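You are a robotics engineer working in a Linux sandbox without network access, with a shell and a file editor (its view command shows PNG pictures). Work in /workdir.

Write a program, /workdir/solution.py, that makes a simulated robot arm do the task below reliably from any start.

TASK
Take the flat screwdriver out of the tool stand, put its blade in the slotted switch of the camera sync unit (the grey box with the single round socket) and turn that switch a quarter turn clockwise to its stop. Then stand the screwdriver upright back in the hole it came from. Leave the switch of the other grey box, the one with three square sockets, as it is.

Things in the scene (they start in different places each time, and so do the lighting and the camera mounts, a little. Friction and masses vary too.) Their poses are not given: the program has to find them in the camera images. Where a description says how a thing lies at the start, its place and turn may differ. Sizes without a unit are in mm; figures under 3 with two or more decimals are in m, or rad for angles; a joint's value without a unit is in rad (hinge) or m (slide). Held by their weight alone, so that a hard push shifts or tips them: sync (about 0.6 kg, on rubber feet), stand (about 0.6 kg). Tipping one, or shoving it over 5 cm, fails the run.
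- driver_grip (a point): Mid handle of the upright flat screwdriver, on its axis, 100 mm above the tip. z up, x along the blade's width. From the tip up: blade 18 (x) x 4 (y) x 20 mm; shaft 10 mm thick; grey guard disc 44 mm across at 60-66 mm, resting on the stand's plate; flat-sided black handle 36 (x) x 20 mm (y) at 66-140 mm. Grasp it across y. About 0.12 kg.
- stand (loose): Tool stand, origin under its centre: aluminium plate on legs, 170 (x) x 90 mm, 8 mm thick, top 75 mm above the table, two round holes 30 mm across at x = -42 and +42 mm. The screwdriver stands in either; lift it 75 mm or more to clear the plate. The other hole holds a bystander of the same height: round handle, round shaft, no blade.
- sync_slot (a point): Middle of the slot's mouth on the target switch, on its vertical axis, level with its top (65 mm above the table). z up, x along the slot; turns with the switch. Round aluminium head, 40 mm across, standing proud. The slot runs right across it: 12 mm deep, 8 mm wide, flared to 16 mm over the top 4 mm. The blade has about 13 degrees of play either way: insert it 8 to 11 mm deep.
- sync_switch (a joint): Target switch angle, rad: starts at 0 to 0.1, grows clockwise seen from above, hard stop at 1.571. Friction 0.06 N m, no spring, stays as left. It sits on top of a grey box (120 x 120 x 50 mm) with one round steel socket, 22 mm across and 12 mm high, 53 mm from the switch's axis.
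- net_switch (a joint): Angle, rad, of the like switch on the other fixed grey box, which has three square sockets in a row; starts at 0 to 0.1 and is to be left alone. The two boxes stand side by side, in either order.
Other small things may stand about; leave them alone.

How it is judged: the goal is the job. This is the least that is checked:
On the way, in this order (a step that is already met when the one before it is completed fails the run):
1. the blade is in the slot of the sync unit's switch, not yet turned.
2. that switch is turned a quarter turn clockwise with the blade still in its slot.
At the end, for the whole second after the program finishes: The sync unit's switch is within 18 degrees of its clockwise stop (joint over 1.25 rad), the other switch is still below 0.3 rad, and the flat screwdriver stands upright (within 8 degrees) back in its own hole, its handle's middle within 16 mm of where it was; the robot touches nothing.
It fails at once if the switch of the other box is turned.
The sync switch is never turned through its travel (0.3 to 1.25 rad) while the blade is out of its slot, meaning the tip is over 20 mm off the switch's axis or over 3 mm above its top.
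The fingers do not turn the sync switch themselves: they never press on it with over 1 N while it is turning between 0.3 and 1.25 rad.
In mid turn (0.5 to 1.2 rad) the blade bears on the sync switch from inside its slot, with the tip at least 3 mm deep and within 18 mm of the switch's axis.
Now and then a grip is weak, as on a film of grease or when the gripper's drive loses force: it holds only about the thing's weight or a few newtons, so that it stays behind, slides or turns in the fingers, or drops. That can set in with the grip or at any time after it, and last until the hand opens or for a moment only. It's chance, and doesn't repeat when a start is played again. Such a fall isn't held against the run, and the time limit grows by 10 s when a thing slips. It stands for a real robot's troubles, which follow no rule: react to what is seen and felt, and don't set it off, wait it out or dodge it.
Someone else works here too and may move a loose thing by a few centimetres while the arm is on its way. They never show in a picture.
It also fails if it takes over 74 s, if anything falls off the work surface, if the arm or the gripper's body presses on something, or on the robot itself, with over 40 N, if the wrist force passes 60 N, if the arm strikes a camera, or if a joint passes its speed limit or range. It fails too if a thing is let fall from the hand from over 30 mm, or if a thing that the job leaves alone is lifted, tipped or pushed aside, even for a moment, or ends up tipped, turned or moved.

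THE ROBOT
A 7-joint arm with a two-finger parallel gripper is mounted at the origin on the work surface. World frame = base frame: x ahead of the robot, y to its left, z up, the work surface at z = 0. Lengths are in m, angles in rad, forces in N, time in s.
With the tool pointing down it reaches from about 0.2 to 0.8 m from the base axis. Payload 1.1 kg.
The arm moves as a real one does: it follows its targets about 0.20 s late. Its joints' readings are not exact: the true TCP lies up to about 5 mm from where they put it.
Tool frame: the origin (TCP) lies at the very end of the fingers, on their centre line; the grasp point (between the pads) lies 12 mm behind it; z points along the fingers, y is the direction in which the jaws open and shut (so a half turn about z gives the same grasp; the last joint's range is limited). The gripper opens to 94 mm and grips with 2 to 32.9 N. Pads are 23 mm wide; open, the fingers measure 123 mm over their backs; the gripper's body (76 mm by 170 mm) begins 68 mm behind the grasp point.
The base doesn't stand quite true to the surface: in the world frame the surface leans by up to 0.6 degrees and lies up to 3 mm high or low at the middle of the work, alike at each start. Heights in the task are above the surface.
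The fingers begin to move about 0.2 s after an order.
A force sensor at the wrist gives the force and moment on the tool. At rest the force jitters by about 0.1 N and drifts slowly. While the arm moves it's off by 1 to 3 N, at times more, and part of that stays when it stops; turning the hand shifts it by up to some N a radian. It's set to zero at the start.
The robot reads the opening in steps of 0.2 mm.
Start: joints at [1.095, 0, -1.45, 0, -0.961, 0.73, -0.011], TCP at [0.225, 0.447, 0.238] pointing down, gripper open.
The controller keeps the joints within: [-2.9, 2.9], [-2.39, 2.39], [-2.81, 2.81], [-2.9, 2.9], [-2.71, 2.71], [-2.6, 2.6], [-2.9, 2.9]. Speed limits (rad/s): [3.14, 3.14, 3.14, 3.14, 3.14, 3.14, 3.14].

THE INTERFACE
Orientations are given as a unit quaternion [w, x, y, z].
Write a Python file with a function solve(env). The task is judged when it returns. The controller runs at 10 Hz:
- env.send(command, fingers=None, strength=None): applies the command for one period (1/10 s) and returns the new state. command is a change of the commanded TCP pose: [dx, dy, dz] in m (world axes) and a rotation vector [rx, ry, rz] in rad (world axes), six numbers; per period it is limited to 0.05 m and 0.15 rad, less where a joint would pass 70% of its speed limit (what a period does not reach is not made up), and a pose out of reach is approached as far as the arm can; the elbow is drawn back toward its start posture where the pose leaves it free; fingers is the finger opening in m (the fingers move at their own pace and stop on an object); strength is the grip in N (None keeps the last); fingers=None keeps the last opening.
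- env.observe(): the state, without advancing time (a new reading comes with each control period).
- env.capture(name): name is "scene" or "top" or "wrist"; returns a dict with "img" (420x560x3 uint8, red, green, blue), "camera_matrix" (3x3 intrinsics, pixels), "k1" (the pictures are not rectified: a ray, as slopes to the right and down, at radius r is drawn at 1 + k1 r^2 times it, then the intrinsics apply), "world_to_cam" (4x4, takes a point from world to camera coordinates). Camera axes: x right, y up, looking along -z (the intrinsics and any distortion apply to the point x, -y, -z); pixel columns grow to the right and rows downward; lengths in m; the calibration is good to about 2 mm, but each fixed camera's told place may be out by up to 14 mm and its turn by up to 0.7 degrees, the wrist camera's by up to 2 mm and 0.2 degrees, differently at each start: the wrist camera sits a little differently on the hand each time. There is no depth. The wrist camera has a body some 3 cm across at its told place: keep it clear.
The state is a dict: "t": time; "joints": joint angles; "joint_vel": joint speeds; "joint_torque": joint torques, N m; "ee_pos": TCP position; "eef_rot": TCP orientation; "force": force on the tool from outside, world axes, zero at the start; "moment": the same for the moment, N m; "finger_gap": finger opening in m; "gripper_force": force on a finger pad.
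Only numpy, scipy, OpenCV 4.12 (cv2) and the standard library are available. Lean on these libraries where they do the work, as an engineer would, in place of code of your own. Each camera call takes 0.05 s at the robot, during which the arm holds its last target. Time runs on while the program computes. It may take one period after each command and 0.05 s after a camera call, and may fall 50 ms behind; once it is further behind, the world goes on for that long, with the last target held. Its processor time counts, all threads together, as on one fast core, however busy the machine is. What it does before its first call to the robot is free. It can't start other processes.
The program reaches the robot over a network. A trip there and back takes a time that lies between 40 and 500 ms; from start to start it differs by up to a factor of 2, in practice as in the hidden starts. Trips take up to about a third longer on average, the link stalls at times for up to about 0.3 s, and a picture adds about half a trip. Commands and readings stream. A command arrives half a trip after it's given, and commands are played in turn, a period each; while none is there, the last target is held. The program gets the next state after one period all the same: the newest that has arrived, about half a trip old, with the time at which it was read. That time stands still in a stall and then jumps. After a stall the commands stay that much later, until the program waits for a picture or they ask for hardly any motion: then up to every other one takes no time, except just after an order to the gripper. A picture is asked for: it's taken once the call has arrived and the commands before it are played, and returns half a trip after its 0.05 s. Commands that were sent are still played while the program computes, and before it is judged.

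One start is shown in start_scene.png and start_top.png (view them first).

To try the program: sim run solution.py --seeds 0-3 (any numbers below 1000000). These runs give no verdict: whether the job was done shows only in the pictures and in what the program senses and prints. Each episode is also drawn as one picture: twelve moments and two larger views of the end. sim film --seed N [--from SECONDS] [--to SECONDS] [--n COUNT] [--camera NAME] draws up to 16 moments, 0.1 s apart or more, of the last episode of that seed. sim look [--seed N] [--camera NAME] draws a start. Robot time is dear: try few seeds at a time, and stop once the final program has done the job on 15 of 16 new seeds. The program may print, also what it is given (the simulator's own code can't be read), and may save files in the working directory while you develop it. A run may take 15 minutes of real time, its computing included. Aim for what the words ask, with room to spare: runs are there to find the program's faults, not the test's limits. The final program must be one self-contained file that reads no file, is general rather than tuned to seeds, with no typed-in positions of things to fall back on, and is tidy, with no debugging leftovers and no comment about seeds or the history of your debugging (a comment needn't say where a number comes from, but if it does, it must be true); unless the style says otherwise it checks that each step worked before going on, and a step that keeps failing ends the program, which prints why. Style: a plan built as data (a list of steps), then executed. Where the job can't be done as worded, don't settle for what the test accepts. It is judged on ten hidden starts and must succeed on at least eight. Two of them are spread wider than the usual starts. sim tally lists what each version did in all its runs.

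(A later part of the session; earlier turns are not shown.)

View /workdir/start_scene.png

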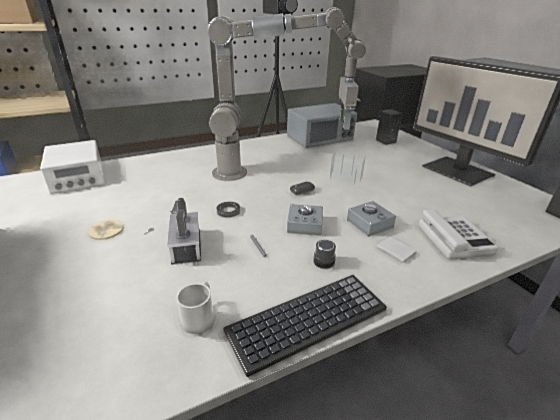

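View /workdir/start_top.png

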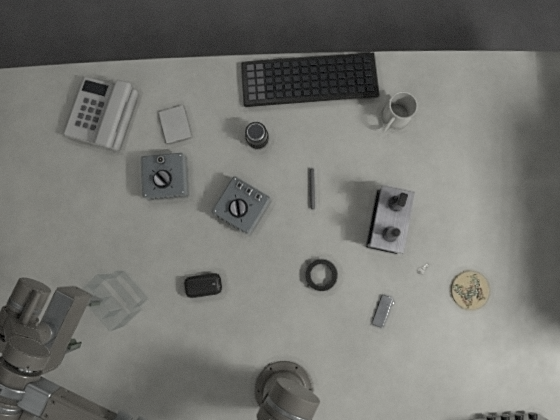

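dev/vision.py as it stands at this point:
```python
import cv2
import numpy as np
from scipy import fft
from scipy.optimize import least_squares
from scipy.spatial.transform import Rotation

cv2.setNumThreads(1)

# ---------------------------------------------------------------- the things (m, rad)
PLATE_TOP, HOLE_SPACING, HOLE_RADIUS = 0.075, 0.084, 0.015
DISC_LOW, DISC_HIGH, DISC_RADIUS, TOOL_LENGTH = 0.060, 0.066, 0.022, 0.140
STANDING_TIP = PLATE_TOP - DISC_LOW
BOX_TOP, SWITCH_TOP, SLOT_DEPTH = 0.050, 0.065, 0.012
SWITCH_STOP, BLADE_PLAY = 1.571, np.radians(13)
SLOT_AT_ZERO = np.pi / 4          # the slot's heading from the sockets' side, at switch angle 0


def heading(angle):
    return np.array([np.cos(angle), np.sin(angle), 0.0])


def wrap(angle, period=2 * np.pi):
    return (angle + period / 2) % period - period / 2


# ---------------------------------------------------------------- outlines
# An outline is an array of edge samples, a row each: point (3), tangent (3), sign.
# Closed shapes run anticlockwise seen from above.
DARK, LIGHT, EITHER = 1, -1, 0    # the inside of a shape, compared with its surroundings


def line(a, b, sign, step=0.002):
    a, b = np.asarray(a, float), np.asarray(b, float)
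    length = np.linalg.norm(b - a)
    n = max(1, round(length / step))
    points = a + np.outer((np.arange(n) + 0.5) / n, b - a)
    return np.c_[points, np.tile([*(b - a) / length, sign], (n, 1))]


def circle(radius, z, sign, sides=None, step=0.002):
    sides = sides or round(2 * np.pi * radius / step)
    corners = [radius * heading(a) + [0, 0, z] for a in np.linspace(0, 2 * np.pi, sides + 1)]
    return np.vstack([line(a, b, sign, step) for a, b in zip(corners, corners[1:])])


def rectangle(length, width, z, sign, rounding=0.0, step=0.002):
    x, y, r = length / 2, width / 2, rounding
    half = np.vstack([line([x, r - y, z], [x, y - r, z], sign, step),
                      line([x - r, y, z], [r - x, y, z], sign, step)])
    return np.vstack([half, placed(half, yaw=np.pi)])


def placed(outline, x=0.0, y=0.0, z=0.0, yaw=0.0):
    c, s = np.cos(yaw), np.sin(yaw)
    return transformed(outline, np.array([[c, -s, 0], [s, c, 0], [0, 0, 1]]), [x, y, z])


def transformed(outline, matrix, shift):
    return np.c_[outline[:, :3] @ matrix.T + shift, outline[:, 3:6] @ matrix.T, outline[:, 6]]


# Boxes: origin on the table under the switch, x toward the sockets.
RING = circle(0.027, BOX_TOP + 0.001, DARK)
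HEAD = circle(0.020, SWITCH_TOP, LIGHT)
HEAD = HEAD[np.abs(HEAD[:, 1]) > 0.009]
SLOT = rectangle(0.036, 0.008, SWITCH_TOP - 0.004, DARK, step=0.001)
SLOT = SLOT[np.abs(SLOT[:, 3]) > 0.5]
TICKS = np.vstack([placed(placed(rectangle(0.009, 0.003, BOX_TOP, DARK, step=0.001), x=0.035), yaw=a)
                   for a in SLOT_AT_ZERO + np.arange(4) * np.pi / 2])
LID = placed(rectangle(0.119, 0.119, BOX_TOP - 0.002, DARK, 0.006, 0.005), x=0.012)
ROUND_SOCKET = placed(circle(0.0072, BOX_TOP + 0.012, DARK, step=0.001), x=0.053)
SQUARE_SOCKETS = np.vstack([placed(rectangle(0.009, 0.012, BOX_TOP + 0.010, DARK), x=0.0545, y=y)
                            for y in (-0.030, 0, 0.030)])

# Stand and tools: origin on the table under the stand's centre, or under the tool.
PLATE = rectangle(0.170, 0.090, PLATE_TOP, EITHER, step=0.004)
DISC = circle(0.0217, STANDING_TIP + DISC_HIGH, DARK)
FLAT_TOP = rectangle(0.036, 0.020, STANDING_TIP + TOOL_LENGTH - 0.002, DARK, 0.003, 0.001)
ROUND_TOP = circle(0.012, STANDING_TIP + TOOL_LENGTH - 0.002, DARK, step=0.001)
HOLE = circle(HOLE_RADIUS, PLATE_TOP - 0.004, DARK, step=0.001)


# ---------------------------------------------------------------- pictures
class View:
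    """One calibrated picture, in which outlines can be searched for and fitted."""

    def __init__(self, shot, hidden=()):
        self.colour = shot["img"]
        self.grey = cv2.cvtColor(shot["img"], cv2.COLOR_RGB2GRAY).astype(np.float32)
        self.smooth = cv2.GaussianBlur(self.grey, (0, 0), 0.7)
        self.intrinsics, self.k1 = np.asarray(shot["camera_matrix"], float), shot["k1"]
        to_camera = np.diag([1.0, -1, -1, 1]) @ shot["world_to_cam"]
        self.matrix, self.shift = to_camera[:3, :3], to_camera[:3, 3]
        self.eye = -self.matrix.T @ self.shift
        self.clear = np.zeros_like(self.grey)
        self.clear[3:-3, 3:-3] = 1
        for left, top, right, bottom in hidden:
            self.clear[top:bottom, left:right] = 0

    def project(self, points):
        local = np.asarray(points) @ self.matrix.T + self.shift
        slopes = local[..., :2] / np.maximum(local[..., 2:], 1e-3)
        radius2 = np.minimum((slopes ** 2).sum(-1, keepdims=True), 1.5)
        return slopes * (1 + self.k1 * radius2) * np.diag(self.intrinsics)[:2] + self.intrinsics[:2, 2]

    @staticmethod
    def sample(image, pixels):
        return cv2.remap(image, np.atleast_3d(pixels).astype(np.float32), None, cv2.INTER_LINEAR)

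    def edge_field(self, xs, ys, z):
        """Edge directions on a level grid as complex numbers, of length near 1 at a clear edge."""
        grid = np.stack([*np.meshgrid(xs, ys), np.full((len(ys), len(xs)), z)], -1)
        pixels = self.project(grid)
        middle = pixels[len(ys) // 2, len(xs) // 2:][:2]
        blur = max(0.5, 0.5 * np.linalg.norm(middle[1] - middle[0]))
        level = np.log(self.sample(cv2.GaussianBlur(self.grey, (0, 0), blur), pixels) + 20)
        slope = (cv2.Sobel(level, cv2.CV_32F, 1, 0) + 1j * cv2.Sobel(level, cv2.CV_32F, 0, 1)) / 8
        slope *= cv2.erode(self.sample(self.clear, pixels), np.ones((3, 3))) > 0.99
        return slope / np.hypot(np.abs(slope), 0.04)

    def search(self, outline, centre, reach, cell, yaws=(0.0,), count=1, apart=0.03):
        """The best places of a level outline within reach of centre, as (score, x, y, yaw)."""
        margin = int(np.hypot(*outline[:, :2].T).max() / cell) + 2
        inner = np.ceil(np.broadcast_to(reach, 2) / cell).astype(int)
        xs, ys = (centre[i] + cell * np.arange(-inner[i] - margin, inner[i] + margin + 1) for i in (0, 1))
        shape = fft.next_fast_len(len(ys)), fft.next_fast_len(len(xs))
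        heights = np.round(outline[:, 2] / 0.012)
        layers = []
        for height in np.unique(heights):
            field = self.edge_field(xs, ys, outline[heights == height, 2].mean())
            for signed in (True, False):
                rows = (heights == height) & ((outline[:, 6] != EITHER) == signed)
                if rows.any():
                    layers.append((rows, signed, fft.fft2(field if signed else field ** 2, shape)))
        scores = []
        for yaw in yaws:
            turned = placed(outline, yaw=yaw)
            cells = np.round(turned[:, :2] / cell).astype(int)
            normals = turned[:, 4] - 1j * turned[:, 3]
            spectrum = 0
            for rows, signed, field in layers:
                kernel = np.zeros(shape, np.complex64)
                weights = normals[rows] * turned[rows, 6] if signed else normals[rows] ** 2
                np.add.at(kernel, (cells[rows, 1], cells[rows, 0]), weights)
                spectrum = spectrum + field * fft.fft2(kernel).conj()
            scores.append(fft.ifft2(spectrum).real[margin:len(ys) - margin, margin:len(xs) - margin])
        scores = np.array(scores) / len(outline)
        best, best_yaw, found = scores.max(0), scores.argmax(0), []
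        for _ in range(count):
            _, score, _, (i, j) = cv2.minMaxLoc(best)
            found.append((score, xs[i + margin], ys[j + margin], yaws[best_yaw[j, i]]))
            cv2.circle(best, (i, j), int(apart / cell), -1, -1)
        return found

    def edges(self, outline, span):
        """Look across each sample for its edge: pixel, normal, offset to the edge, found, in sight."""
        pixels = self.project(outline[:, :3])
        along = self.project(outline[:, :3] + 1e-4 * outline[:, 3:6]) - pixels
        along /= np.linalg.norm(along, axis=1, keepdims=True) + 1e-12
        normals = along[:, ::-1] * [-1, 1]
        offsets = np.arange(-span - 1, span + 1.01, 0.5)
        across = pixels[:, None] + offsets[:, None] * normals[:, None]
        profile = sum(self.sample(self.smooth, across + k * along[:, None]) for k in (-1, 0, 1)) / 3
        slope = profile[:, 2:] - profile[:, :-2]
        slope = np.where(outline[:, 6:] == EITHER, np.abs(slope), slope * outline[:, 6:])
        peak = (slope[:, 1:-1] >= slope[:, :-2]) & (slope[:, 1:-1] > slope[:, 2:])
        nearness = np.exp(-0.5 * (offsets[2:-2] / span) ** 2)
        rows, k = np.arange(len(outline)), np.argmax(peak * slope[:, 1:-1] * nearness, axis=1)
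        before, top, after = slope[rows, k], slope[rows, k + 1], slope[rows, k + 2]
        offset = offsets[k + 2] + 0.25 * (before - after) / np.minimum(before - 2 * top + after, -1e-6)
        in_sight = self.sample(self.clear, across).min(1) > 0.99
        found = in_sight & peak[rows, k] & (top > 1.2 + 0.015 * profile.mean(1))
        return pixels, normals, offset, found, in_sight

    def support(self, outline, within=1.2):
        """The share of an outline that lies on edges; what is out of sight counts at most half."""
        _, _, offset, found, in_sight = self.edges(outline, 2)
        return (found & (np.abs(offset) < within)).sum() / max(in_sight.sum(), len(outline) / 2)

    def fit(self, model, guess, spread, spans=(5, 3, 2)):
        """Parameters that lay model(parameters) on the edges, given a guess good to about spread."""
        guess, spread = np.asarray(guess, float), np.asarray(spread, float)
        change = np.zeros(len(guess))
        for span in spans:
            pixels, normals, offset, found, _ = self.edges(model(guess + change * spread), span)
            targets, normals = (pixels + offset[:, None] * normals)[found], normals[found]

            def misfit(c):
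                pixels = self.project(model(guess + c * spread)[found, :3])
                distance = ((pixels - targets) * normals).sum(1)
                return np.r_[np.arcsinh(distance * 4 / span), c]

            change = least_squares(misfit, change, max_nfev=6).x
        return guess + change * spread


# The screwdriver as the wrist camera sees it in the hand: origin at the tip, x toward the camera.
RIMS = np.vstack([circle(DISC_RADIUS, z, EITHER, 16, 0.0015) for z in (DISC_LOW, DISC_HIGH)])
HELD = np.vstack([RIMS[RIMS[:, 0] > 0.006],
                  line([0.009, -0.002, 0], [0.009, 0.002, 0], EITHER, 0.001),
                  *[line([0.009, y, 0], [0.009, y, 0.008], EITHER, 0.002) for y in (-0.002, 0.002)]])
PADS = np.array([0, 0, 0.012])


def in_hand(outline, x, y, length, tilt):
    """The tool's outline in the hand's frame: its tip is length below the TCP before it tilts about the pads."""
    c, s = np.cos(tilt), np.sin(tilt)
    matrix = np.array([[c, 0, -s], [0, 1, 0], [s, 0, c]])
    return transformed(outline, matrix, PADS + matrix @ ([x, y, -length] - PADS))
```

```bash
cd /workdir; cat > dev/part1.py <<'E'
"""Turn the sync unit's switch with the flat screwdriver, then stand the screwdriver back in its hole.

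The top camera gives rough places; the wrist camera gives exact ones just before each contact, and shows
how the screwdriver sits in the hand. Contacts are made by feel. The plan is at the end of the file.
Units: m, rad, N, s.
"""
from collections import Counter, namedtuple

import cv2
import numpy as np
from scipy import fft
from scipy.optimize import least_squares
from scipy.spatial.transform import Rotation

cv2.setNumThreads(1)

# The things
PLATE_TOP, HOLE_SPACING, HOLE_RADIUS = 0.075, 0.084, 0.015
DISC_LOW, DISC_HIGH, DISC_RADIUS, TOOL_LENGTH = 0.060, 0.066, 0.022, 0.140     # heights from the tip
HANDLE_THICKNESS, HANDLE_WIDTH = 0.020, 0.036
STANDING_TIP = PLATE_TOP - DISC_LOW
STANDING_TOP = STANDING_TIP + TOOL_LENGTH
BOX_TOP, SWITCH_TOP, SLOT_DEPTH = 0.050, 0.065, 0.012
SWITCH_STOP, BLADE_PLAY = 1.571, np.radians(13)
SLOT_AT_ZERO = np.pi / 4            # the slot's heading from the sockets' side, at switch angle 0

# The robot
PERIOD = 0.1
WORK_CENTRE, WORK_REACH = (0.5, 0.0), (0.32, 0.6)       # the area in reach that the top camera searches
HAND_IN_PICTURE = 241               # from this row down the wrist camera sees the hand itself
PADS = np.array([0, 0, 0.012])      # the grasp point in the hand's frame
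UP = np.array([0, 0, 1.0])

# The way of working
GRIP, OPENING = 32.0, 0.054
GRIP_LENGTH = 0.082                 # tip to TCP: a deep grasp, with the gripper's body clear of the bystander
CARRY_HEIGHT = STANDING_TOP + 0.02  # of the tip
VIEW_HEIGHT = 0.27                  # of the TCP
VIEW_BACK = 0.05                    # the hand stands back this far to have a thing in full view
HOVER = 0.025
BLADE_DEPTH = 0.0095


class Failure(Exception):
    """A step did not work."""


class Dropped(Failure):
    """The screwdriver has left the fingers."""


def require(condition, reason):
    if not condition:
        raise Failure(reason)


def heading(angle):
    return np.array([np.cos(angle), np.sin(angle), 0.0])


def azimuth(point):
    return np.arctan2(point[1], point[0])


def wrap(angle, period=2 * np.pi):
    return (angle + period / 2) % period - period / 2


def nearest(axis, wanted):
    """The one of an axis's two headings that is nearest to the wanted one."""
    return wanted + wrap(axis - wanted, np.pi)


def at_height(point, z):
    return np.array([point[0], point[1], z])


# ---------------------------------------------------------------- outlines
# An outline is an array of edge samples, a row each: point (3), tangent (3), sign.
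# Closed shapes run anticlockwise seen from above.
DARK, LIGHT, EITHER = 1, -1, 0      # the inside of a shape, compared with its surroundings


def line(a, b, sign, step=0.002):
    a, b = np.asarray(a, float), np.asarray(b, float)
    length = np.linalg.norm(b - a)
    n = max(1, round(length / step))
    points = a + np.outer((np.arange(n) + 0.5) / n, b - a)
    return np.c_[points, np.tile([*(b - a) / length, sign], (n, 1))]


def circle(radius, z, sign, sides=None, step=0.002):
    sides = sides or round(2 * np.pi * radius / step)
    corners = [radius * heading(a) + z * UP for a in np.linspace(0, 2 * np.pi, sides + 1)]
    return np.vstack([line(a, b, sign, step) for a, b in zip(corners, corners[1:])])


def rectangle(length, width, z, sign, rounding=0.0, step=0.002):
    x, y, r = length / 2, width / 2, rounding
    half = np.vstack([line([x, r - y, z], [x, y - r, z], sign, step),
                      line([x - r, y, z], [r - x, y, z], sign, step)])
    return np.vstack([half, placed(half, yaw=np.pi)])


def transformed(outline, matrix, shift):
    return np.c_[outline[:, :3] @ matrix.T + shift, outline[:, 3:6] @ matrix.T, outline[:, 6]]


def placed(outline, x=0.0, y=0.0, z=0.0, yaw=0.0):
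    c, s = np.cos(yaw), np.sin(yaw)
    return transformed(outline, np.array([[c, -s, 0], [s, c, 0], [0, 0, 1]]), [x, y, z])


def in_hand(outline, side, length, tilt):
    """The screwdriver's outline in the hand's frame, slid along its axis and tilted about the pads."""
    c, s = np.cos(tilt), np.sin(tilt)
    matrix = np.array([[c, 0, -s], [0, 1, 0], [s, 0, c]])
    return transformed(outline, matrix, PADS + matrix @ ([0, side, -length] - PADS))


# The boxes: origin on the table under the switch, x toward the sockets (the switch: along its slot).
RING = circle(0.027, BOX_TOP + 0.001, DARK)
HEAD = circle(0.020, SWITCH_TOP, LIGHT)
SLOT = rectangle(0.036, 0.008, SWITCH_TOP - 0.004, DARK, step=0.001)
SLOT = SLOT[np.abs(SLOT[:, 3]) > 0.5]
SWITCH = np.vstack([RING, HEAD[np.abs(HEAD[:, 1]) > 0.009], SLOT[::2]])
TICK = placed(rectangle(0.009, 0.003, BOX_TOP, DARK, step=0.001), x=0.035)
DIAL = np.vstack([RING, *[placed(TICK, yaw=SLOT_AT_ZERO + k * np.pi / 2) for k in range(4)]])
ROUND_SOCKET = placed(circle(0.0072, BOX_TOP + 0.012, DARK, step=0.001), x=0.053)
SQUARE_SOCKETS = np.vstack([placed(rectangle(0.009, 0.012, BOX_TOP + 0.010, DARK), x=0.0545, y=y)
                            for y in (-0.030, 0, 0.030)])
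SYNC_UNIT = np.vstack([DIAL, ROUND_SOCKET])

# The stand: origin on the table under the screwdriver's hole, x toward the bystander.
PLATE = placed(rectangle(0.170, 0.090, PLATE_TOP, EITHER, step=0.004), x=HOLE_SPACING / 2)
DISC = circle(DISC_RADIUS, STANDING_TIP + DISC_HIGH, DARK)
FLAT_TOP = rectangle(0.035, 0.019, STANDING_TOP - 0.001, DARK, 0.003, 0.001)
BYSTANDER = placed(np.vstack([DISC, circle(0.009, STANDING_TOP, DARK, step=0.001)]), x=HOLE_SPACING)
HOLE = circle(HOLE_RADIUS, PLATE_TOP - 0.004, DARK, step=0.001)
ANY_TOOL = np.vstack([DISC, circle(0.013, STANDING_TOP, DARK)])
FULL_STAND = np.vstack([PLATE, ANY_TOOL, placed(ANY_TOOL, x=HOLE_SPACING)])
OPEN_STAND = np.vstack([PLATE, HOLE, BYSTANDER])

# The screwdriver as the wrist camera sees it in the hand: origin at the tip, x toward the camera.
RIMS = np.vstack([circle(DISC_RADIUS, z, EITHER, 16, 0.0015) for z in (DISC_LOW + 0.0005, DISC_HIGH - 0.0005)])
BLADE = np.vstack([line([0.009, -0.002, 0], [0.009, 0.002, 0], EITHER, 0.001),
                   *[line([0.009, y, 0], [0.009, y, 0.008], EITHER) for y in (-0.002, 0.002)]])
HELD = np.vstack([RIMS[RIMS[:, 0] > 0.006], BLADE])


# ---------------------------------------------------------------- pictures
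class View:
    """One calibrated picture, in which outlines can be searched for and fitted."""

    def __init__(self, shot, rows=None):
        self.grey = cv2.cvtColor(shot["img"], cv2.COLOR_RGB2GRAY).astype(np.float32)
        self.smooth = cv2.GaussianBlur(self.grey, (0, 0), 0.7)
        self.intrinsics, self.k1 = np.asarray(shot["camera_matrix"], float), shot["k1"]
        to_camera = np.diag([1.0, -1, -1, 1]) @ shot["world_to_cam"]
        self.matrix, self.shift = to_camera[:3, :3], to_camera[:3, 3]
        self.clear = np.zeros_like(self.grey)
        self.clear[2:rows or -2, 2:-2] = 1

    def project(self, points):
        local = np.asarray(points) @ self.matrix.T + self.shift
        slopes = local[..., :2] / np.maximum(local[..., 2:], 1e-3)
        radius2 = np.minimum((slopes ** 2).sum(-1, keepdims=True), 1.5)
        return slopes * (1 + self.k1 * radius2) * np.diag(self.intrinsics)[:2] + self.intrinsics[:2, 2]

    def hide(self, pixels):
        hull = cv2.convexHull(np.round(pixels).astype(np.int32))
        cv2.fillConvexPoly(self.clear, hull, 0)
        cv2.polylines(self.clear, [hull], True, 0, 3)

    @staticmethod
    def sample(image, pixels):
        return cv2.remap(image, pixels.astype(np.float32), None, cv2.INTER_LINEAR)

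    @staticmethod
    def directions(grey, clear):
        """Brightness gradients as complex numbers, of length near 1 at any clear edge."""
        level = np.log(grey + 20)
        slope = (cv2.Sobel(level, cv2.CV_32F, 1, 0) + 1j * cv2.Sobel(level, cv2.CV_32F, 0, 1)) / 8
        slope *= cv2.erode(clear, np.ones((3, 3))) > 0.99
        return slope / np.hypot(np.abs(slope), 0.04)

    def level_directions(self, xs, ys, z):
        pixels = self.project(np.stack([*np.meshgrid(xs, ys), np.full((len(ys), len(xs)), z)], -1))
        first, second = pixels[len(ys) // 2, len(xs) // 2:][:2]
        blurred = cv2.GaussianBlur(self.grey, (0, 0), np.clip(np.linalg.norm(second - first) / 2, 0.5, 5))
        return self.directions(self.sample(blurred, pixels), self.sample(self.clear, pixels))

    def search(self, outline, centre, reach, cell, yaws=(0.0,), count=1, apart=0.08):
        """The best places of a level outline within reach of centre, as (score, pose (x, y, z, yaw))."""
        margin = int(np.hypot(*outline[:, :2].T).max() / cell) + 2
        half = np.ceil(np.broadcast_to(reach, 2) / cell).astype(int) + margin
        xs, ys = (centre[i] + cell * np.arange(-half[i], half[i] + 1) for i in (0, 1))
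        shape = fft.next_fast_len(len(ys)), fft.next_fast_len(len(xs))
        heights, layers = np.round(outline[:, 2] / 0.012), []
        for height in np.unique(heights):
            field = self.level_directions(xs, ys, outline[heights == height, 2].mean())
            for signed in (True, False):
                rows = (heights == height) & ((outline[:, 6] != EITHER) == signed)
                if rows.any():
                    layers.append((rows, signed, fft.fft2(field if signed else field ** 2, shape)))
        scores = []
        for yaw in yaws:
            turned = placed(outline, yaw=yaw)
            cells = np.round(turned[:, :2] / cell).astype(int)
            normals, spectrum = turned[:, 4] - 1j * turned[:, 3], 0
            for rows, signed, field in layers:
                kernel = np.zeros(shape, np.complex64)
                weights = normals[rows] * turned[rows, 6] if signed else normals[rows] ** 2
                np.add.at(kernel, (cells[rows, 1], cells[rows, 0]), weights)
                spectrum = spectrum + field * fft.fft2(kernel).conj()
            scores.append(fft.ifft2(spectrum).real[margin:len(ys) - margin, margin:len(xs) - margin])
        scores = np.array(scores) / len(outline)
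        best, best_yaw, found = scores.max(0), scores.argmax(0), []
        for _ in range(count):
            _, score, _, (i, j) = cv2.minMaxLoc(best)
            found.append((score, np.array([xs[i + margin], ys[j + margin], 0, yaws[best_yaw[j, i]]])))
            cv2.circle(best, (i, j), int(apart / cell), -1, -1)
        return found if count > 1 else found[0]

    def trace(self, outline):
        """Pixels of an outline's samples, and its directions there."""
        pixels = self.project(outline[..., :3])
        along = self.project(outline[..., :3] + 1e-4 * outline[..., 3:6]) - pixels
        return pixels, along / (np.linalg.norm(along, axis=-1, keepdims=True) + 1e-12)

    def scores(self, outlines):
        """How well each of a stack of outlines lies along edges of either sign."""
        field = self.directions(self.smooth, self.clear) ** 2
        pixels, along = self.trace(outlines)
        values = self.sample(np.dstack([field.real, field.imag]), pixels)
        normals = (along[..., 1] - 1j * along[..., 0]) ** 2
        return (values[..., 0] * normals.real + values[..., 1] * normals.imag).mean(1)

    def edges(self, outline, span):
        """Look across each sample for its edge: pixel, normal, offset to the edge, found, in sight."""
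        pixels, along = self.trace(outline)
        normals = along[:, ::-1] * [-1, 1]
        offsets = np.arange(-span - 1, span + 1.01, 0.5)
        across = pixels[:, None] + offsets[:, None] * normals[:, None]
        profile = sum(self.sample(self.smooth, across + k * along[:, None]) for k in (-1, 0, 1)) / 3
        slope = profile[:, 2:] - profile[:, :-2]
        slope = np.where(outline[:, 6:] == EITHER, np.abs(slope), slope * outline[:, 6:])
        peak = (slope[:, 1:-1] >= slope[:, :-2]) & (slope[:, 1:-1] > slope[:, 2:])
        nearness = np.exp(-0.5 * (offsets[2:-2] / span) ** 2)
        rows, k = np.arange(len(outline)), np.argmax(peak * slope[:, 1:-1] * nearness, axis=1)
        before, top, after = slope[rows, k], slope[rows, k + 1], slope[rows, k + 2]
        offset = offsets[k + 2] + 0.25 * (before - after) / np.minimum(before - 2 * top + after, -1e-6)
        in_sight = self.sample(self.clear, across).min(1) > 0.99
        found = in_sight & peak[rows, k] & (top > 1.2 + 0.015 * profile.mean(1))
        return pixels, normals, offset, found, in_sight

    def support(self, outline, needed=0.5):
        """The share of an outline's visible part that lies on edges, counting at least needed as visible."""
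        _, _, offset, found, in_sight = self.edges(outline, 2)
        return (found & (np.abs(offset) < 1.3)).sum() / max(in_sight.sum(), needed * len(outline))

    def fit(self, model, guess, spread, spans=(4, 3, 2)):
        """Parameters that lay model(*parameters) on the edges, given a guess good to about spread."""
        guess, spread = np.asarray(guess, float), np.asarray(spread, float)
        change = np.zeros(len(guess))
        for span in spans:
            pixels, normals, offset, found, _ = self.edges(model(*guess + change * spread), span)
            targets, normals = (pixels + offset[:, None] * normals)[found], normals[found]

            def misfit(c):
                distance = ((self.project(model(*guess + c * spread)[found, :3]) - targets) * normals).sum(1)
                return np.r_[np.arcsinh(distance * 4 / span), c]

            change = least_squares(misfit, change, max_nfev=6).x
        return guess + change * spread

    def fit_level(self, outline, guess, height_spread):
        return self.fit(lambda *pose: placed(outline, *pose), guess, [0.003, 0.003, height_spread, 0.1])


# ---------------------------------------------------------------- the arm
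class Arm:
    """Streams the hand's motion.

    The hand's frame has x toward the wrist camera and z up along the fingers. Its orientation is a yaw about
    the vertical and a lean about the jaws' axis. Motions are given for a working point fixed in that frame:
    the TCP, or the screwdriver's tip while it is held.
    """

    def __init__(self, env):
        self.env, self.state = env, env.observe()
        self.offset, self.holding = np.zeros(3), False
        self.yaw = azimuth(self.state["ee_pos"])
        self.take_measured_pose()
        shot = env.capture("wrist")
        hand = np.eye(4)
        hand[:3, :3], hand[:3, 3] = self.measured_rotation.as_matrix(), self.tcp
        self.hand_to_camera = shot["world_to_cam"] @ hand

    @staticmethod
    def orientation(yaw, lean):
        return Rotation.from_euler("ZY", [yaw, lean])

    @property
    def measured_rotation(self):
        return Rotation.from_quat(self.state["eef_rot"], scalar_first=True) * Rotation.from_rotvec([0, np.pi, 0])

    @property
    def measured_point(self):
        return self.state["ee_pos"] + self.measured_rotation.apply(self.offset)

    @property
    def measured_yaw(self):
        return self.yaw + wrap(self.measured_rotation.as_euler("ZYX")[0] - self.yaw)

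    @property
    def point(self):
        return self.tcp + self.rotation.apply(self.offset)

    def take_measured_pose(self):
        self.tcp, self.rotation = np.array(self.state["ee_pos"]), self.measured_rotation
        self.yaw, self.lean = self.measured_yaw, self.rotation.as_euler("ZYX")[1]

    def tick(self, point=None, yaw=None, lean=None, fingers=None):
        """One control period."""
        point = self.point if point is None else point
        self.yaw, self.lean = self.yaw if yaw is None else yaw, self.lean if lean is None else lean
        rotation = self.orientation(self.yaw, self.lean)
        tcp = point - rotation.apply(self.offset)
        command = np.r_[tcp - self.tcp, (rotation * self.rotation.inv()).as_rotvec()]
        self.tcp, self.rotation = tcp, rotation
        self.state = self.env.send(command, fingers=fingers, strength=GRIP)
        if self.holding and self.state["finger_gap"] < HANDLE_THICKNESS / 2:
            self.let_go()
            raise Dropped("the screwdriver slipped out of the fingers")

    def let_go(self):
        self.offset, self.holding = np.zeros(3), False

    def wait(self, periods):
        for _ in range(periods):
            self.tick()

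    def move(self, point, yaw=None, lean=None, speed=0.4, turn_rate=1.2):
        """A straight move that starts and ends smoothly. The arm follows a little later."""
        start = np.r_[self.point, self.yaw, self.lean]
        way = np.r_[point, self.yaw if yaw is None else yaw, self.lean if lean is None else lean] - start
        distance, swing = np.linalg.norm(way[:3]), azimuth(point) - azimuth(start)
        turn = max(np.hypot(*way[3:]), abs(swing), abs(swing - way[3]) / 1.4)
        acceleration = 1.0 if self.holding else 1.8
        duration = np.pi * max(distance / speed / 2, turn / turn_rate / 2, np.sqrt(distance / acceleration / 2),
                               np.sqrt(turn / 10))
        for phase in np.linspace(0, np.pi, int(np.ceil(duration / PERIOD)) + 1)[1:]:
            pose = start + way * (1 - np.cos(phase)) / 2
            self.tick(pose[:3], *pose[3:])

    def error(self):
        """How far the arm is from its target, with a turn counted at a lever of 0.1 m."""
        turn = (self.measured_rotation * self.rotation.inv()).magnitude()
        return max(np.linalg.norm(self.state["ee_pos"] - self.tcp), 0.1 * turn)

    def settle(self, tolerance=0.0015, periods=15):
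        for _ in range(periods):
            self.tick()
            if self.error() < tolerance:
                return

    def reach(self, point, yaw=None, lean=None, speed=0.4):
        """Move through free space and make sure of arriving."""
        for _ in range(2):
            self.move(point, yaw, lean, speed)
            yaw, lean = self.yaw, self.lean
            self.settle()
            if self.error() < 0.004:
                return
            self.take_measured_pose()
        raise Failure("the arm does not reach its target")

    def feel_down(self, lowest, force=2.5, speed=0.025, lead=0.009):
        """Lower the working point until it is pushed back; return the height of contact, or None.

        The target never runs more than lead ahead of the last reading, which bounds the force at any delay.
        """
        resting, spare = self.state["force"][2], 10
        while spare:
            z = self.point[2]
            next_z = min(z, max(z - speed * PERIOD, self.measured_point[2] - lead, lowest))
            self.tick(at_height(self.point, next_z))
            height = self.measured_point[2]
            if self.state["force"][2] - resting > force:
                self.tick(at_height(self.point, height))
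                return height
            if height < lowest + 0.002:
                break
            spare = 10 if next_z < z - 1e-4 else spare - 1
        return None

    def fingers(self, opening):
        """Order an opening and wait until the fingers have stopped."""
        self.tick(fingers=opening)
        start = previous = self.state["finger_gap"]
        for _ in range(15):
            self.tick()
            gap = self.state["finger_gap"]
            if abs(gap - opening) < 0.003 or abs(gap - previous) < 0.0005 < abs(gap - start):
                break
            previous = gap

    def capture(self, camera, periods=3):
        self.wait(periods)
        shot = self.env.capture(camera)
        self.state = self.env.observe()
        return shot


E
cat > dev/part2.py <<'E'
# ---------------------------------------------------------------- the job
class Job:
    """What is known so far, and the steps. Poses are (x, y, height of the table there, yaw)."""

    def __init__(self, env):
        self.arm = Arm(env)
        self.home = self.arm.point, self.arm.yaw
        self.stand = self.driver = self.sync = self.other_box = None
        self.switch_angle = 0.0
        self.hold = None            # the screwdriver in the hand: side, length, tilt (see in_hand)
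        self.slipped = False

    # ---- looking
    def stand_back(self, point, yaw, z, back=VIEW_BACK):
        self.arm.move(at_height(point, z) - back * heading(yaw), yaw, self.tilt)

    @property
    def tilt(self):
        return self.hold[2] if self.arm.holding else 0.0

    def look(self, periods=3):
        """A wrist picture. A screwdriver in the hand is measured in it, and then masked out."""
        shot = self.arm.capture("wrist", periods)
        view = View(shot, HAND_IN_PICTURE)
        if self.arm.holding:
            hand_view = View(dict(shot, world_to_cam=self.arm.hand_to_camera), HAND_IN_PICTURE + 10)
            self.measure_hold(hand_view)
            for part in (RIMS, np.vstack([BLADE, placed(BLADE, z=0.02)])):
                view.hide(hand_view.project(in_hand(part, *self.hold)[:, :3]))
        return view

    def set_hold(self, side, length, tilt):
        self.hold = np.array([side, length, tilt])
        self.arm.offset, self.arm.holding = in_hand(np.zeros((1, 7)), *self.hold)[0, :3], True

    def measure_hold(self, view):
        def model(*hold):
            return in_hand(HELD, *hold)

        side, length, tilt = self.hold
        near = view.fit(model, self.hold, [0.002, 0.003, 0.01], (5, 3, 1.5))
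        near_support = view.support(model(*near))
        if near_support > 0.55 and abs(near[1] - length) < 0.006 and abs(near[2] - tilt) < 0.035:
            self.set_hold(near[0], length, tilt)
            return
        holds = [(side + shift, length, tilt) for shift in (-0.001, 0, 0.001)
                 for length in np.arange(DISC_HIGH, TOOL_LENGTH, 0.002) for tilt in np.arange(-0.4, 0.41, 0.02)]
        best = holds[view.scores(np.array([model(*hold) for hold in holds])).argmax()]
        best = view.fit(model, best, [0.001, 0.005, 0.05], (2, 1.5))
        if view.support(model(*best)) > max(near_support + 0.1, 0.5) or near_support > 0.55:
            best = best if view.support(model(*best)) > near_support else near
            self.slipped |= abs(best[1] - length) > 0.006 or abs(best[2] - tilt) > 0.035
            self.set_hold(*best)

    @property
    def grip_is_sound(self):
        state = self.arm.state
        return (not self.slipped and state["gripper_force"] > GRIP / 2
                and abs(state["finger_gap"] - HANDLE_THICKNESS) < 0.003)

    def see_driver(self, view, centre, yaws, reach):
        """The standing screwdriver's pose from the top of its handle, and how well that fits."""
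        _, pose = view.search(FLAT_TOP, centre, reach, 0.001, yaws)
        pose = view.fit_level(FLAT_TOP, pose, 0.0002)
        return view.support(placed(FLAT_TOP, *pose), 0.9), pose

    def see_switch(self, view, reach, yaws):
        """Update the sync unit's pose and its switch's angle."""
        _, pose = view.search(SYNC_UNIT, self.sync, reach, 0.0015, yaws)
        pose = view.fit_level(SYNC_UNIT, pose, 0.005)
        require(view.support(placed(DIAL, *pose), 0.35) > 0.6, "the switch is not in view")
        socket = view.support(placed(ROUND_SOCKET, *pose))
        if view.support(placed(SQUARE_SOCKETS, *pose)) > max(socket, 0.5):
            self.sync, self.other_box = self.other_box, self.sync
            raise Failure("this is the box with the square sockets")
        self.sync = pose
        require(socket > 0.7, "the round socket is not in view")

        def slot(angle):
            return placed(SLOT, *pose[:3], pose[3] + SLOT_AT_ZERO - angle)

        angles = np.arange(-0.1, SWITCH_STOP + 0.1, 0.02)
        angle = angles[view.scores(np.array([slot(angle) for angle in angles])).argmax()]
        self.switch_angle = view.fit(slot, [angle], [0.05], (2, 1.5))[0]
        require(view.support(slot(self.switch_angle), 0.15) > 0.5, "the slot is not in view")

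    @property
    def slot_yaw(self):
        """The hand's yaw that lines the blade up with the slot and leaves the last joint room to turn."""
        return nearest(self.sync[3] + SLOT_AT_ZERO - self.switch_angle,
                       azimuth(self.sync) + (SWITCH_STOP - self.switch_angle) / 2)

    @property
    def stand_centre(self):
        return self.stand[:3] + HOLE_SPACING / 2 * heading(self.stand[3])

    def rise(self, z):
        if self.arm.point[2] < z:
            self.arm.move(at_height(self.arm.point, z))

    # ---- steps: finding the things
    def clear_the_view(self):
        self.rise(CARRY_HEIGHT if self.arm.holding else VIEW_HEIGHT)
        self.arm.move(at_height(self.home[0], self.arm.point[2]), self.home[1])
        self.arm.settle()

    def find_boxes(self, view):
        boxes = []
        for score, pose in view.search(SWITCH, WORK_CENTRE, WORK_REACH, 0.003, np.arange(8) * np.pi / 8, 2):
            require(score > 0.6, "the top camera does not show two switches")
            pose = view.fit(lambda *p: placed(SWITCH, *p), pose, [0.003, 0.003, 0.002, 0.2], (2, 1.5))
            yaws = (pose[3] - SLOT_AT_ZERO + np.arange(-0.15, 0.26, 0.025) + [[0], [np.pi]]).ravel()
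            (round_score, as_round), (square_score, _) = (view.search(sockets, pose, 0.0015, 0.0015, yaws)
                                                          for sockets in (ROUND_SOCKET, SQUARE_SOCKETS))
            boxes.append((round_score - square_score, as_round))
        self.other_box, self.sync = (pose for _, pose in sorted(boxes, key=lambda box: box[0]))

    def survey(self):
        view = View(self.arm.capture("top", 0))
        self.find_boxes(view)
        score, pose = view.search(placed(FULL_STAND, x=-HOLE_SPACING / 2), WORK_CENTRE, WORK_REACH, 0.004,
                                  np.arange(20) * np.pi / 20)
        require(score > 0.45, "the top camera does not show the stand")
        self.stand = pose - np.r_[HOLE_SPACING / 2 * heading(pose[3]), 0]

    def find_driver(self):
        self.rise(STANDING_TOP + 0.03)
        self.arm.tick(fingers=OPENING)
        self.stand_back(self.stand_centre, nearest(self.stand[3], azimuth(self.stand)), VIEW_HEIGHT, 0.06)
        view = self.look()
        score, stand = view.search(FULL_STAND, self.stand, 0.07, 0.0025, self.stand[3] + np.arange(-0.5, 0.51, 0.05))
        require(score > 0.22, "the stand is not in view")
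        self.stand = stand
        ends = stand, stand + np.r_[HOLE_SPACING * heading(stand[3]), np.pi]
        seen = [self.see_driver(view, end, np.arange(24) * np.pi / 24, 0.014) for end in ends]
        best = int(seen[1][0] > seen[0][0])
        require(seen[best][0] > 0.75, "no flat handle is in view")
        self.stand, self.driver = ends[best], seen[best][1]

    # ---- steps: taking the screwdriver
    def aim_at_driver(self):
        self.rise(STANDING_TOP + 0.03)
        self.stand_back(self.driver, nearest(self.driver[3], azimuth(self.driver)), STANDING_TOP + 0.035)
        view = self.look()
        support, pose = self.see_driver(view, self.driver, self.driver[3] + np.arange(-0.4, 0.41, 0.1), 0.02)
        require(support > 0.75, "the flat handle is not where it was seen")
        self.stand[:2] += pose[:2] - self.driver[:2]
        self.driver = pose

    def close_fingers(self, length):
        self.arm.fingers(0.0)
        gap = self.arm.state["finger_gap"]
        require(abs(gap - HANDLE_THICKNESS) < 0.003, f"the fingers closed to {gap * 1000:.0f} mm, not on the handle")
        self.set_hold(0.0 if self.hold is None else self.hold[0], length, 0.0)
        self.slipped = False

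    def grasp(self):
        arm = self.arm
        arm.reach(at_height(self.driver, STANDING_TOP + 0.012), nearest(self.driver[3], arm.yaw), 0.0)
        require(arm.feel_down(STANDING_TOP - 0.008, force=4, speed=0.04, lead=0.013) is None,
                "a finger came down on the handle")
        arm.reach(at_height(self.driver, STANDING_TIP + GRIP_LENGTH), speed=0.15)
        self.close_fingers(GRIP_LENGTH)

    def lift_out(self):
        self.arm.move(at_height(self.arm.point, PLATE_TOP + HOVER), speed=0.15)
        view = self.look()
        require(self.grip_is_sound, "the grip is weak")
        self.see_hole(view)

    # ---- steps: turning the switch
    def find_switch(self):
        self.rise(CARRY_HEIGHT)
        self.stand_back(self.sync, self.slot_yaw, CARRY_HEIGHT)
        yaws = (self.sync[3] + np.arange(-0.5, 0.51, 0.07) + [[0], [np.pi]]).ravel()
        self.see_switch(self.look(), 0.06, yaws)

    def hover_over_slot(self):
        self.arm.move(at_height(self.sync, self.sync[2] + SWITCH_TOP + HOVER), self.slot_yaw, self.tilt, 0.2)
        self.see_switch(self.look(), 0.015, self.sync[3] + np.arange(-0.1, 0.11, 0.05))

    def insert_blade(self):
        arm, top = self.arm, self.sync[2] + SWITCH_TOP
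        arm.reach(at_height(self.sync, top + (0.015 if self.slipped else 0.008)), self.slot_yaw, self.tilt, 0.1)
        contact = arm.feel_down(top - SLOT_DEPTH - 0.009)
        require(contact is None or contact < top - SLOT_DEPTH / 2, "the blade came down on the switch's head")
        if contact is None or not self.grip_is_sound:
            self.regrip_in_slot()
            contact = arm.point[2]
        arm.move(at_height(arm.point, contact + SLOT_DEPTH - BLADE_DEPTH))
        arm.settle(0.001, 10)

    def regrip_in_slot(self):
        """Take a fresh grip while the screwdriver stands on the slot's floor, between loose fingers."""
        arm = self.arm
        arm.let_go()
        arm.fingers(HANDLE_THICKNESS + 0.008)
        arm.reach(at_height(self.sync, self.sync[2] + SWITCH_TOP - SLOT_DEPTH + GRIP_LENGTH), lean=0.0, speed=0.08)
        self.close_fingers(GRIP_LENGTH)

    def turn_switch(self):
        arm = self.arm
        at_stop = arm.yaw - (SWITCH_STOP - self.switch_angle) - BLADE_PLAY
        arm.move(arm.point, min(arm.yaw, at_stop + 0.08), turn_rate=0.9)
        arm.settle(0.003, 8)
        turning = arm.state["moment"][2]
        for _ in range(25):
            if arm.state["moment"][2] - turning > 0.07 or arm.measured_yaw < at_stop - 0.14:
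                break
            arm.tick(yaw=min(arm.yaw, max(arm.yaw - 0.015, arm.measured_yaw - 0.06, at_stop - 0.16)))
        arm.move(arm.point, arm.measured_yaw + BLADE_PLAY)
        arm.settle(0.005, 8)

    def withdraw(self):
        self.rise(self.sync[2] + SWITCH_TOP + HOVER)
        self.see_switch(self.look(), 0.015, self.sync[3] + np.arange(-0.2, 0.21, 0.05))
        require(self.grip_is_sound, "the grip is weak")
        require(self.switch_is_turned, f"the switch stands at {self.switch_angle:.2f} rad, short of its stop")

    @property
    def switch_is_turned(self):
        return self.switch_angle > SWITCH_STOP - 0.07

    # ---- steps: putting the screwdriver back
    def see_hole(self, view):
        _, pose = view.search(HOLE, self.stand, 0.015, 0.001)
        pose = view.fit_level(HOLE, pose, 0.0002)
        require(view.support(placed(HOLE, *pose), 0.4) > 0.6, "the hole is not where it was seen")
        self.stand[:2] = pose[:2]

    def find_hole(self):
        self.rise(CARRY_HEIGHT)
        expected = self.stand
        self.stand_back(self.stand_centre, nearest(self.stand[3], azimuth(self.stand)), CARRY_HEIGHT, 0.06)
        score, stand = self.look().search(OPEN_STAND, expected, 0.07, 0.002, expected[3] + np.arange(-0.5, 0.51, 0.05))
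        require(score > 0.25, "the stand is not in view")
        self.stand = stand
        require(np.linalg.norm(stand[:2] - expected[:2]) < 0.02, "the stand has been moved")

    def hover_over_hole(self):
        self.arm.move(at_height(self.stand, self.arm.point[2]), nearest(self.driver[3], self.arm.yaw), self.tilt)
        self.arm.move(at_height(self.stand, PLATE_TOP + HOVER), speed=0.2)
        self.see_hole(self.look())

    def lower_into_hole(self):
        arm = self.arm
        arm.reach(at_height(self.stand, min(arm.point[2], PLATE_TOP + 0.012)), lean=self.tilt, speed=0.1)
        require(arm.feel_down(PLATE_TOP - 0.008, force=3, speed=0.03) is None, "the blade came down on the plate")
        arm.move(at_height(self.stand, STANDING_TIP + 0.012), speed=0.1)
        arm.settle(0.003)
        arm.feel_down(STANDING_TIP - 0.010)
        self.driver = np.r_[self.stand[:3], arm.yaw]

    def release(self):
        self.arm.let_go()
        self.arm.fingers(OPENING)
        require(self.arm.state["finger_gap"] > OPENING - 0.01, "the fingers did not open")
        self.rise(STANDING_TOP + 0.03)

    def check_standing(self):
        hole = self.stand[:2].copy()
        self.aim_at_driver()
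        require(np.linalg.norm(self.driver[:2] - hole) < 0.01, "the screwdriver is not upright in its hole")


# ---------------------------------------------------------------- the plan
# A step that fails is tried again after its remedy, a list of other steps.
Step = namedtuple("Step", "action tries remedy")

STEPS = {
    "survey": Step(Job.survey, 3, []),
    "clear the view": Step(Job.clear_the_view, 2, []),
    "find the screwdriver": Step(Job.find_driver, 4, []),
    "aim at the screwdriver": Step(Job.aim_at_driver, 4, ["find the screwdriver"]),
    "grasp": Step(Job.grasp, 3, ["release", "aim at the screwdriver"]),
    "lift out": Step(Job.lift_out, 4, ["lower into the hole", "release", "aim at the screwdriver", "grasp"]),
    "find the switch": Step(Job.find_switch, 4, []),
    "hover over the slot": Step(Job.hover_over_slot, 4, ["find the switch"]),
    "insert the blade": Step(Job.insert_blade, 3, ["hover over the slot"]),
    "turn the switch": Step(Job.turn_switch, 2, []),
    "withdraw": Step(Job.withdraw, 4, ["insert the blade", "turn the switch"]),
    "find the hole": Step(Job.find_hole, 4, []),
    "hover over the hole": Step(Job.hover_over_hole, 4, ["find the hole"]),
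    "lower into the hole": Step(Job.lower_into_hole, 3, ["hover over the hole"]),
    "release": Step(Job.release, 2, []),
    "check that it stands": Step(Job.check_standing, 2, ["find the screwdriver"]),
}
TAKE = ["find the screwdriver", "aim at the screwdriver", "grasp", "lift out"]
TURN = ["find the switch", "hover over the slot", "insert the blade", "turn the switch", "withdraw"]
PUT_BACK = ["find the hole", "hover over the hole", "lower into the hole", "release", "check that it stands"]
PLAN = ["survey"] + TAKE + TURN + PUT_BACK


def solve(env):
    job, queue, failures = Job(env), list(PLAN), Counter()
    while queue:
        name = queue.pop(0)
        step = STEPS[name]
        try:
            step.action(job)
        except Failure as failure:
            print(f"{job.arm.state['t']:.1f} s, {name}: {failure}")
            failures[name] += 1
            if failures[name] >= step.tries or isinstance(failure, Dropped):
                print(f"Giving up: '{name}' keeps failing.")
                return
            queue = step.remedy + [name] + queue
    print(f"Done at {job.arm.state['t']:.1f} s: the switch stands at {job.switch_angle:.2f} rad.")
E
cat dev/part1.py dev/part2.py > solution.py
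cat > dev/rec.py <<'E'
import sys, pickle, time, os, traceback
import numpy as np
sys.path.insert(0,'/workdir')
import solution as S
np.set_printoptions(precision=4,suppress=True,linewidth=200)
class Rec:
    def __init__(s,env): s.env=env; s.log=[]; s.shots=[]; s.step=''; s.job=None; s.hook=None
    def observe(s): return s.env.observe()
    def send(s,c,fingers=None,strength=None):
        if s.hook: fingers,strength=s.hook(s,fingers,strength)
        st=s.env.send(c,fingers=fingers,strength=strength); a=s.job.arm
        s.log.append((s.step,a.tcp.copy(),a.yaw,st)); return st
    def capture(s,n):
        c=s.env.capture(n); j=s.job
        s.shots.append((s.step,n,c,s.env.observe(),None if j is None else {k:np.copy(v) for k,v in vars(j).items() if isinstance(v,(np.ndarray,float,bool))})); return c
def solve(env,hook=None,quiet=False):
    r=Rec(env); r.hook=hook; lines=[]
    def wrapf(name,f):
        def g(job):
            r.job=job; r.step=name
            try: f(job)
            finally:
                st=job.arm.state
                lines.append(f"{st['t']:5.1f} {name:24s} hold {job.hold} ang {job.switch_angle:.3f} stand {job.stand} drv {job.driver} sync {job.sync} gf {st['gripper_force']:.0f}")
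        return g
    for k,v in list(S.STEPS.items()): S.STEPS[k]=v._replace(action=wrapf(k,v.action))
    try: S.solve(r)
    except Exception: traceback.print_exc(file=sys.stdout)
    finally:
        f=f'/workdir/dev/runs/{int(time.time()*1000)%10**9}.pkl'
        pickle.dump((r.log,r.shots,lines),open(f,'wb')); print(f)
        if not quiet: print('\n'.join(lines))
E
mkdir -p dev/runs; sim run dev/rec.py --seeds 1-2
```

```text
seed 1: ran (41.59 s, 0.56 s of it while the program computed)
  peaks (forces smoothed over 0.04 s; joint_speed as a share of its limit): {'wrist_N': 16.76, 'joint_speed': 0.35}
  printed:
    4.6 s, find the screwdriver: no flat handle is in view
    Done at 40.2 s: the switch stands at 1.57 rad.
    /workdir/dev/runs/218597897.pkl
      0.5 survey                   hold None ang 0.000 stand [ 0.502 -0.304  0.     0.   ] drv None sync [0.568  0.3068 0.     0.3244] gf 0
      4.6 find the screwdriver     hold None ang 0.000 stand [ 0.5145 -0.3265  0.      0.05  ] drv None sync [0.568  0.3068 0.     0.3244] gf 0
      5.6 find the screwdriver     hold None ang 0.000 stand [ 0.5984 -0.3223  0.      3.1916] drv [ 0.5981 -0.3215  0.0001  3.0057] sync [0.568  0.3068 0.     0.3244] gf 0
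      6.8 aim at the screwdriver   hold None ang 0.000 stand [ 0.599  -0.3217  0.      3.1916] drv [ 0.5988 -0.3209  0.0005  3.0098] sync [0.568  0.3068 0.     0.3244] gf 0
     10.6 grasp                    hold [0.    0.082 0.   ] ang 0.000 stand [ 0.599  -0.3217  0.      3.1916] drv [ 0.5988 -0.3209  0.0005  3.0098] sync [0.568  0.3068 0.     0.3244] gf 32
     12.1 lift out                 hold [0.0012 0.082  0.    ] ang 0.000 stand [ 0.5969 -0.3208  0.      3.1916] drv [ 0.5988 -0.3209  0.0005  3.0098] sync [0.568  0.3068 0.     0.3244] gf 32
     15.6 find the switch          hold [0.0011 0.082  0.    ] ang 0.070 stand [ 0.5969 -0.3208  0.      3.1916] drv [ 0.5988 -0.3209  0.0005  3.0098] sync [0.5796 0.2917 0.003  0.3097] gf 32
     17.1 hover over the slot      hold [0.0012 0.082  0.    ] ang 0.084 stand [ 0.5969 -0.3208  0.      3.1916] drv [ 0.5988 -0.3209  0.0005  3.0098] sync [0.5792 0.2924 0.0037 0.3103] gf 32
     20.8 insert the blade         hold [0.0012 0.082  0.    ] ang 0.084 stand [ 0.5969 -0.3208  0.      3.1916] drv [ 0.5988 -0.3209  0.0005  3.0098] sync [0.5792 0.2924 0.0037 0.3103] gf 32
     26.9 turn the switch          hold [0.0012 0.082  0.    ] ang 0.084 stand [ 0.5969 -0.3208  0.      3.1916] drv [ 0.5988 -0.3209  0.0005  3.0098] sync [0.5792 0.2924 0.0037 0.3103] gf 32
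     28.0 withdraw                 hold [0.0013 0.082  0.    ] ang 1.568 stand [ 0.5969 -0.3208  0.      3.1916] drv [ 0.5988 -0.3209  0.0005  3.0098] sync [0.5797 0.29   0.0034 0.312 ] gf 32
     31.8 find the hole            hold [0.0012 0.082  0.    ] ang 1.568 stand [ 0.5989 -0.3228  0.      3.1916] drv [ 0.5988 -0.3209  0.0005  3.0098] sync [0.5797 0.29   0.0034 0.312 ] gf 32
     33.9 hover over the hole      hold [0.0012 0.082  0.    ] ang 1.568 stand [ 0.597  -0.3208  0.      3.1916] drv [ 0.5988 -0.3209  0.0005  3.0098] sync [0.5797 0.29   0.0034 0.312 ] gf 32
     38.2 lower into the hole      hold [0.0012 0.082  0.    ] ang 1.568 stand [ 0.597  -0.3208  0.      3.1916] drv [ 0.597  -0.3208  0.     -0.1318] sync [0.5797 0.29   0.0034 0.312 ] gf 32
     39.3 release                  hold [0.0012 0.082  0.    ] ang 1.568 stand [ 0.597  -0.3208  0.      3.1916] drv [ 0.597  -0.3208  0.     -0.1318] sync [0.5797 0.29   0.0034 0.312 ] gf 0
     40.2 check that it stands     hold [0.0012 0.082  0.    ] ang 1.568 stand [ 0.5986 -0.3218  0.      3.1916] drv [ 0.5986 -0.3218  0.0006 -0.1342] sync [0.5797 0.29   0.0034 0.312 ] gf 0
seed 2: ran (26.28 s, 0.98 s of it while the program computed)
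  peaks (forces smoothed over 0.04 s; joint_speed as a share of its limit): {'wrist_N': 21.25, 'joint_speed': 0.32}; upsets: ['sync was moved 19 mm at 14.4 s']
  printed:
    17.5 s, insert the blade: the blade came down on the switch's head
    21.2 s, insert the blade: the blade came down on the switch's head
    24.9 s, insert the blade: the blade came down on the switch's head
    Giving up: 'insert the blade' keeps failing.
    /workdir/dev/runs/218582683.pkl
      0.4 survey                   hold None ang 0.000 stand [ 0.562 -0.292  0.     0.   ] drv None sync [ 0.5523  0.0408  0.     -0.2971] gf 0
      4.5 find the screwdriver     hold None ang 0.000 stand [ 0.6359 -0.2962  0.      3.0916] drv [ 0.634  -0.2974  0.0001  0.1745] sync [ 0.5523  0.0408  0.     -0.2971] gf 0
      5.6 aim at the screwdriver   hold None ang 0.000 stand [ 0.6358 -0.2954  0.      3.0916] drv [ 0.6339 -0.2966  0.0002  0.176 ] sync [ 0.5523  0.0408  0.     -0.2971] gf 0
      9.2 grasp                    hold [0.    0.082 0.   ] ang 0.000 stand [ 0.6358 -0.2954  0.      3.0916] drv [ 0.6339 -0.2966  0.0002  0.176 ] sync [ 0.5523  0.0408  0.     -0.2971] gf 32
     10.6 lift out                 hold [0.0013 0.082  0.    ] ang 0.000 stand [ 0.6321 -0.2969  0.      3.0916] drv [ 0.6339 -0.2966  0.0002  0.176 ] sync [ 0.5523  0.0408  0.     -0.2971] gf 32
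     13.2 find the switch          hold [ 0.0001  0.0737 -0.0081] ang 0.086 stand [ 0.6321 -0.2969  0.      3.0916] drv [ 0.6339 -0.2966  0.0002  0.176 ] sync [ 0.5393  0.0366  0.0024 -0.2922] gf 32
     15.0 hover over the slot      hold [-0.0003  0.0737 -0.0081] ang 0.102 stand [ 0.6321 -0.2969  0.      3.0916] drv [ 0.6339 -0.2966  0.0002  0.176 ] sync [ 0.5555  0.0283  0.0033 -0.2918] gf 32
     17.5 insert the blade         hold [-0.0003  0.0737 -0.0081] ang 0.102 stand [ 0.6321 -0.2969  0.      3.0916] drv [ 0.6339 -0.2966  0.0002  0.176 ] sync [ 0.5555  0.0283  0.0033 -0.2918] gf 32
     18.4 hover over the slot      hold [-0.0002  0.0737 -0.0081] ang 0.069 stand [ 0.6321 -0.2969  0.      3.0916] drv [ 0.6339 -0.2966  0.0002  0.176 ] sync [ 0.5555  0.0285  0.0033 -0.2918] gf 32
     21.2 insert the blade         hold [-0.0002  0.0737 -0.0081] ang 0.069 stand [ 0.6321 -0.2969  0.      3.0916] drv [ 0.6339 -0.2966  0.0002  0.176 ] sync [ 0.5555  0.0285  0.0033 -0.2918] gf 32
     22.2 hover over the slot      hold [-0.0002  0.0737 -0.0081] ang 0.063 stand [ 0.6321 -0.2969  0.      3.0916] drv [ 0.6339 -0.2966  0.0002  0.176 ] sync [ 0.5555  0.0284  0.0032 -0.2912] gf 32
     24.9 insert the blade         hold [-0.0002  0.0737 -0.0081] ang 0.063 stand [ 0.6321 -0.2969  0.      3.0916] drv [ 0.6339 -0.2966  0.0002  0.176 ] sync [ 0.5555  0.0284  0.0032 -0.2912] gf 32
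seed 1 drawn, picture: /workdir/pics/film_6_1.png
seed 2 drawn, picture: /workdir/pics/film_6_2.png
2 run
```

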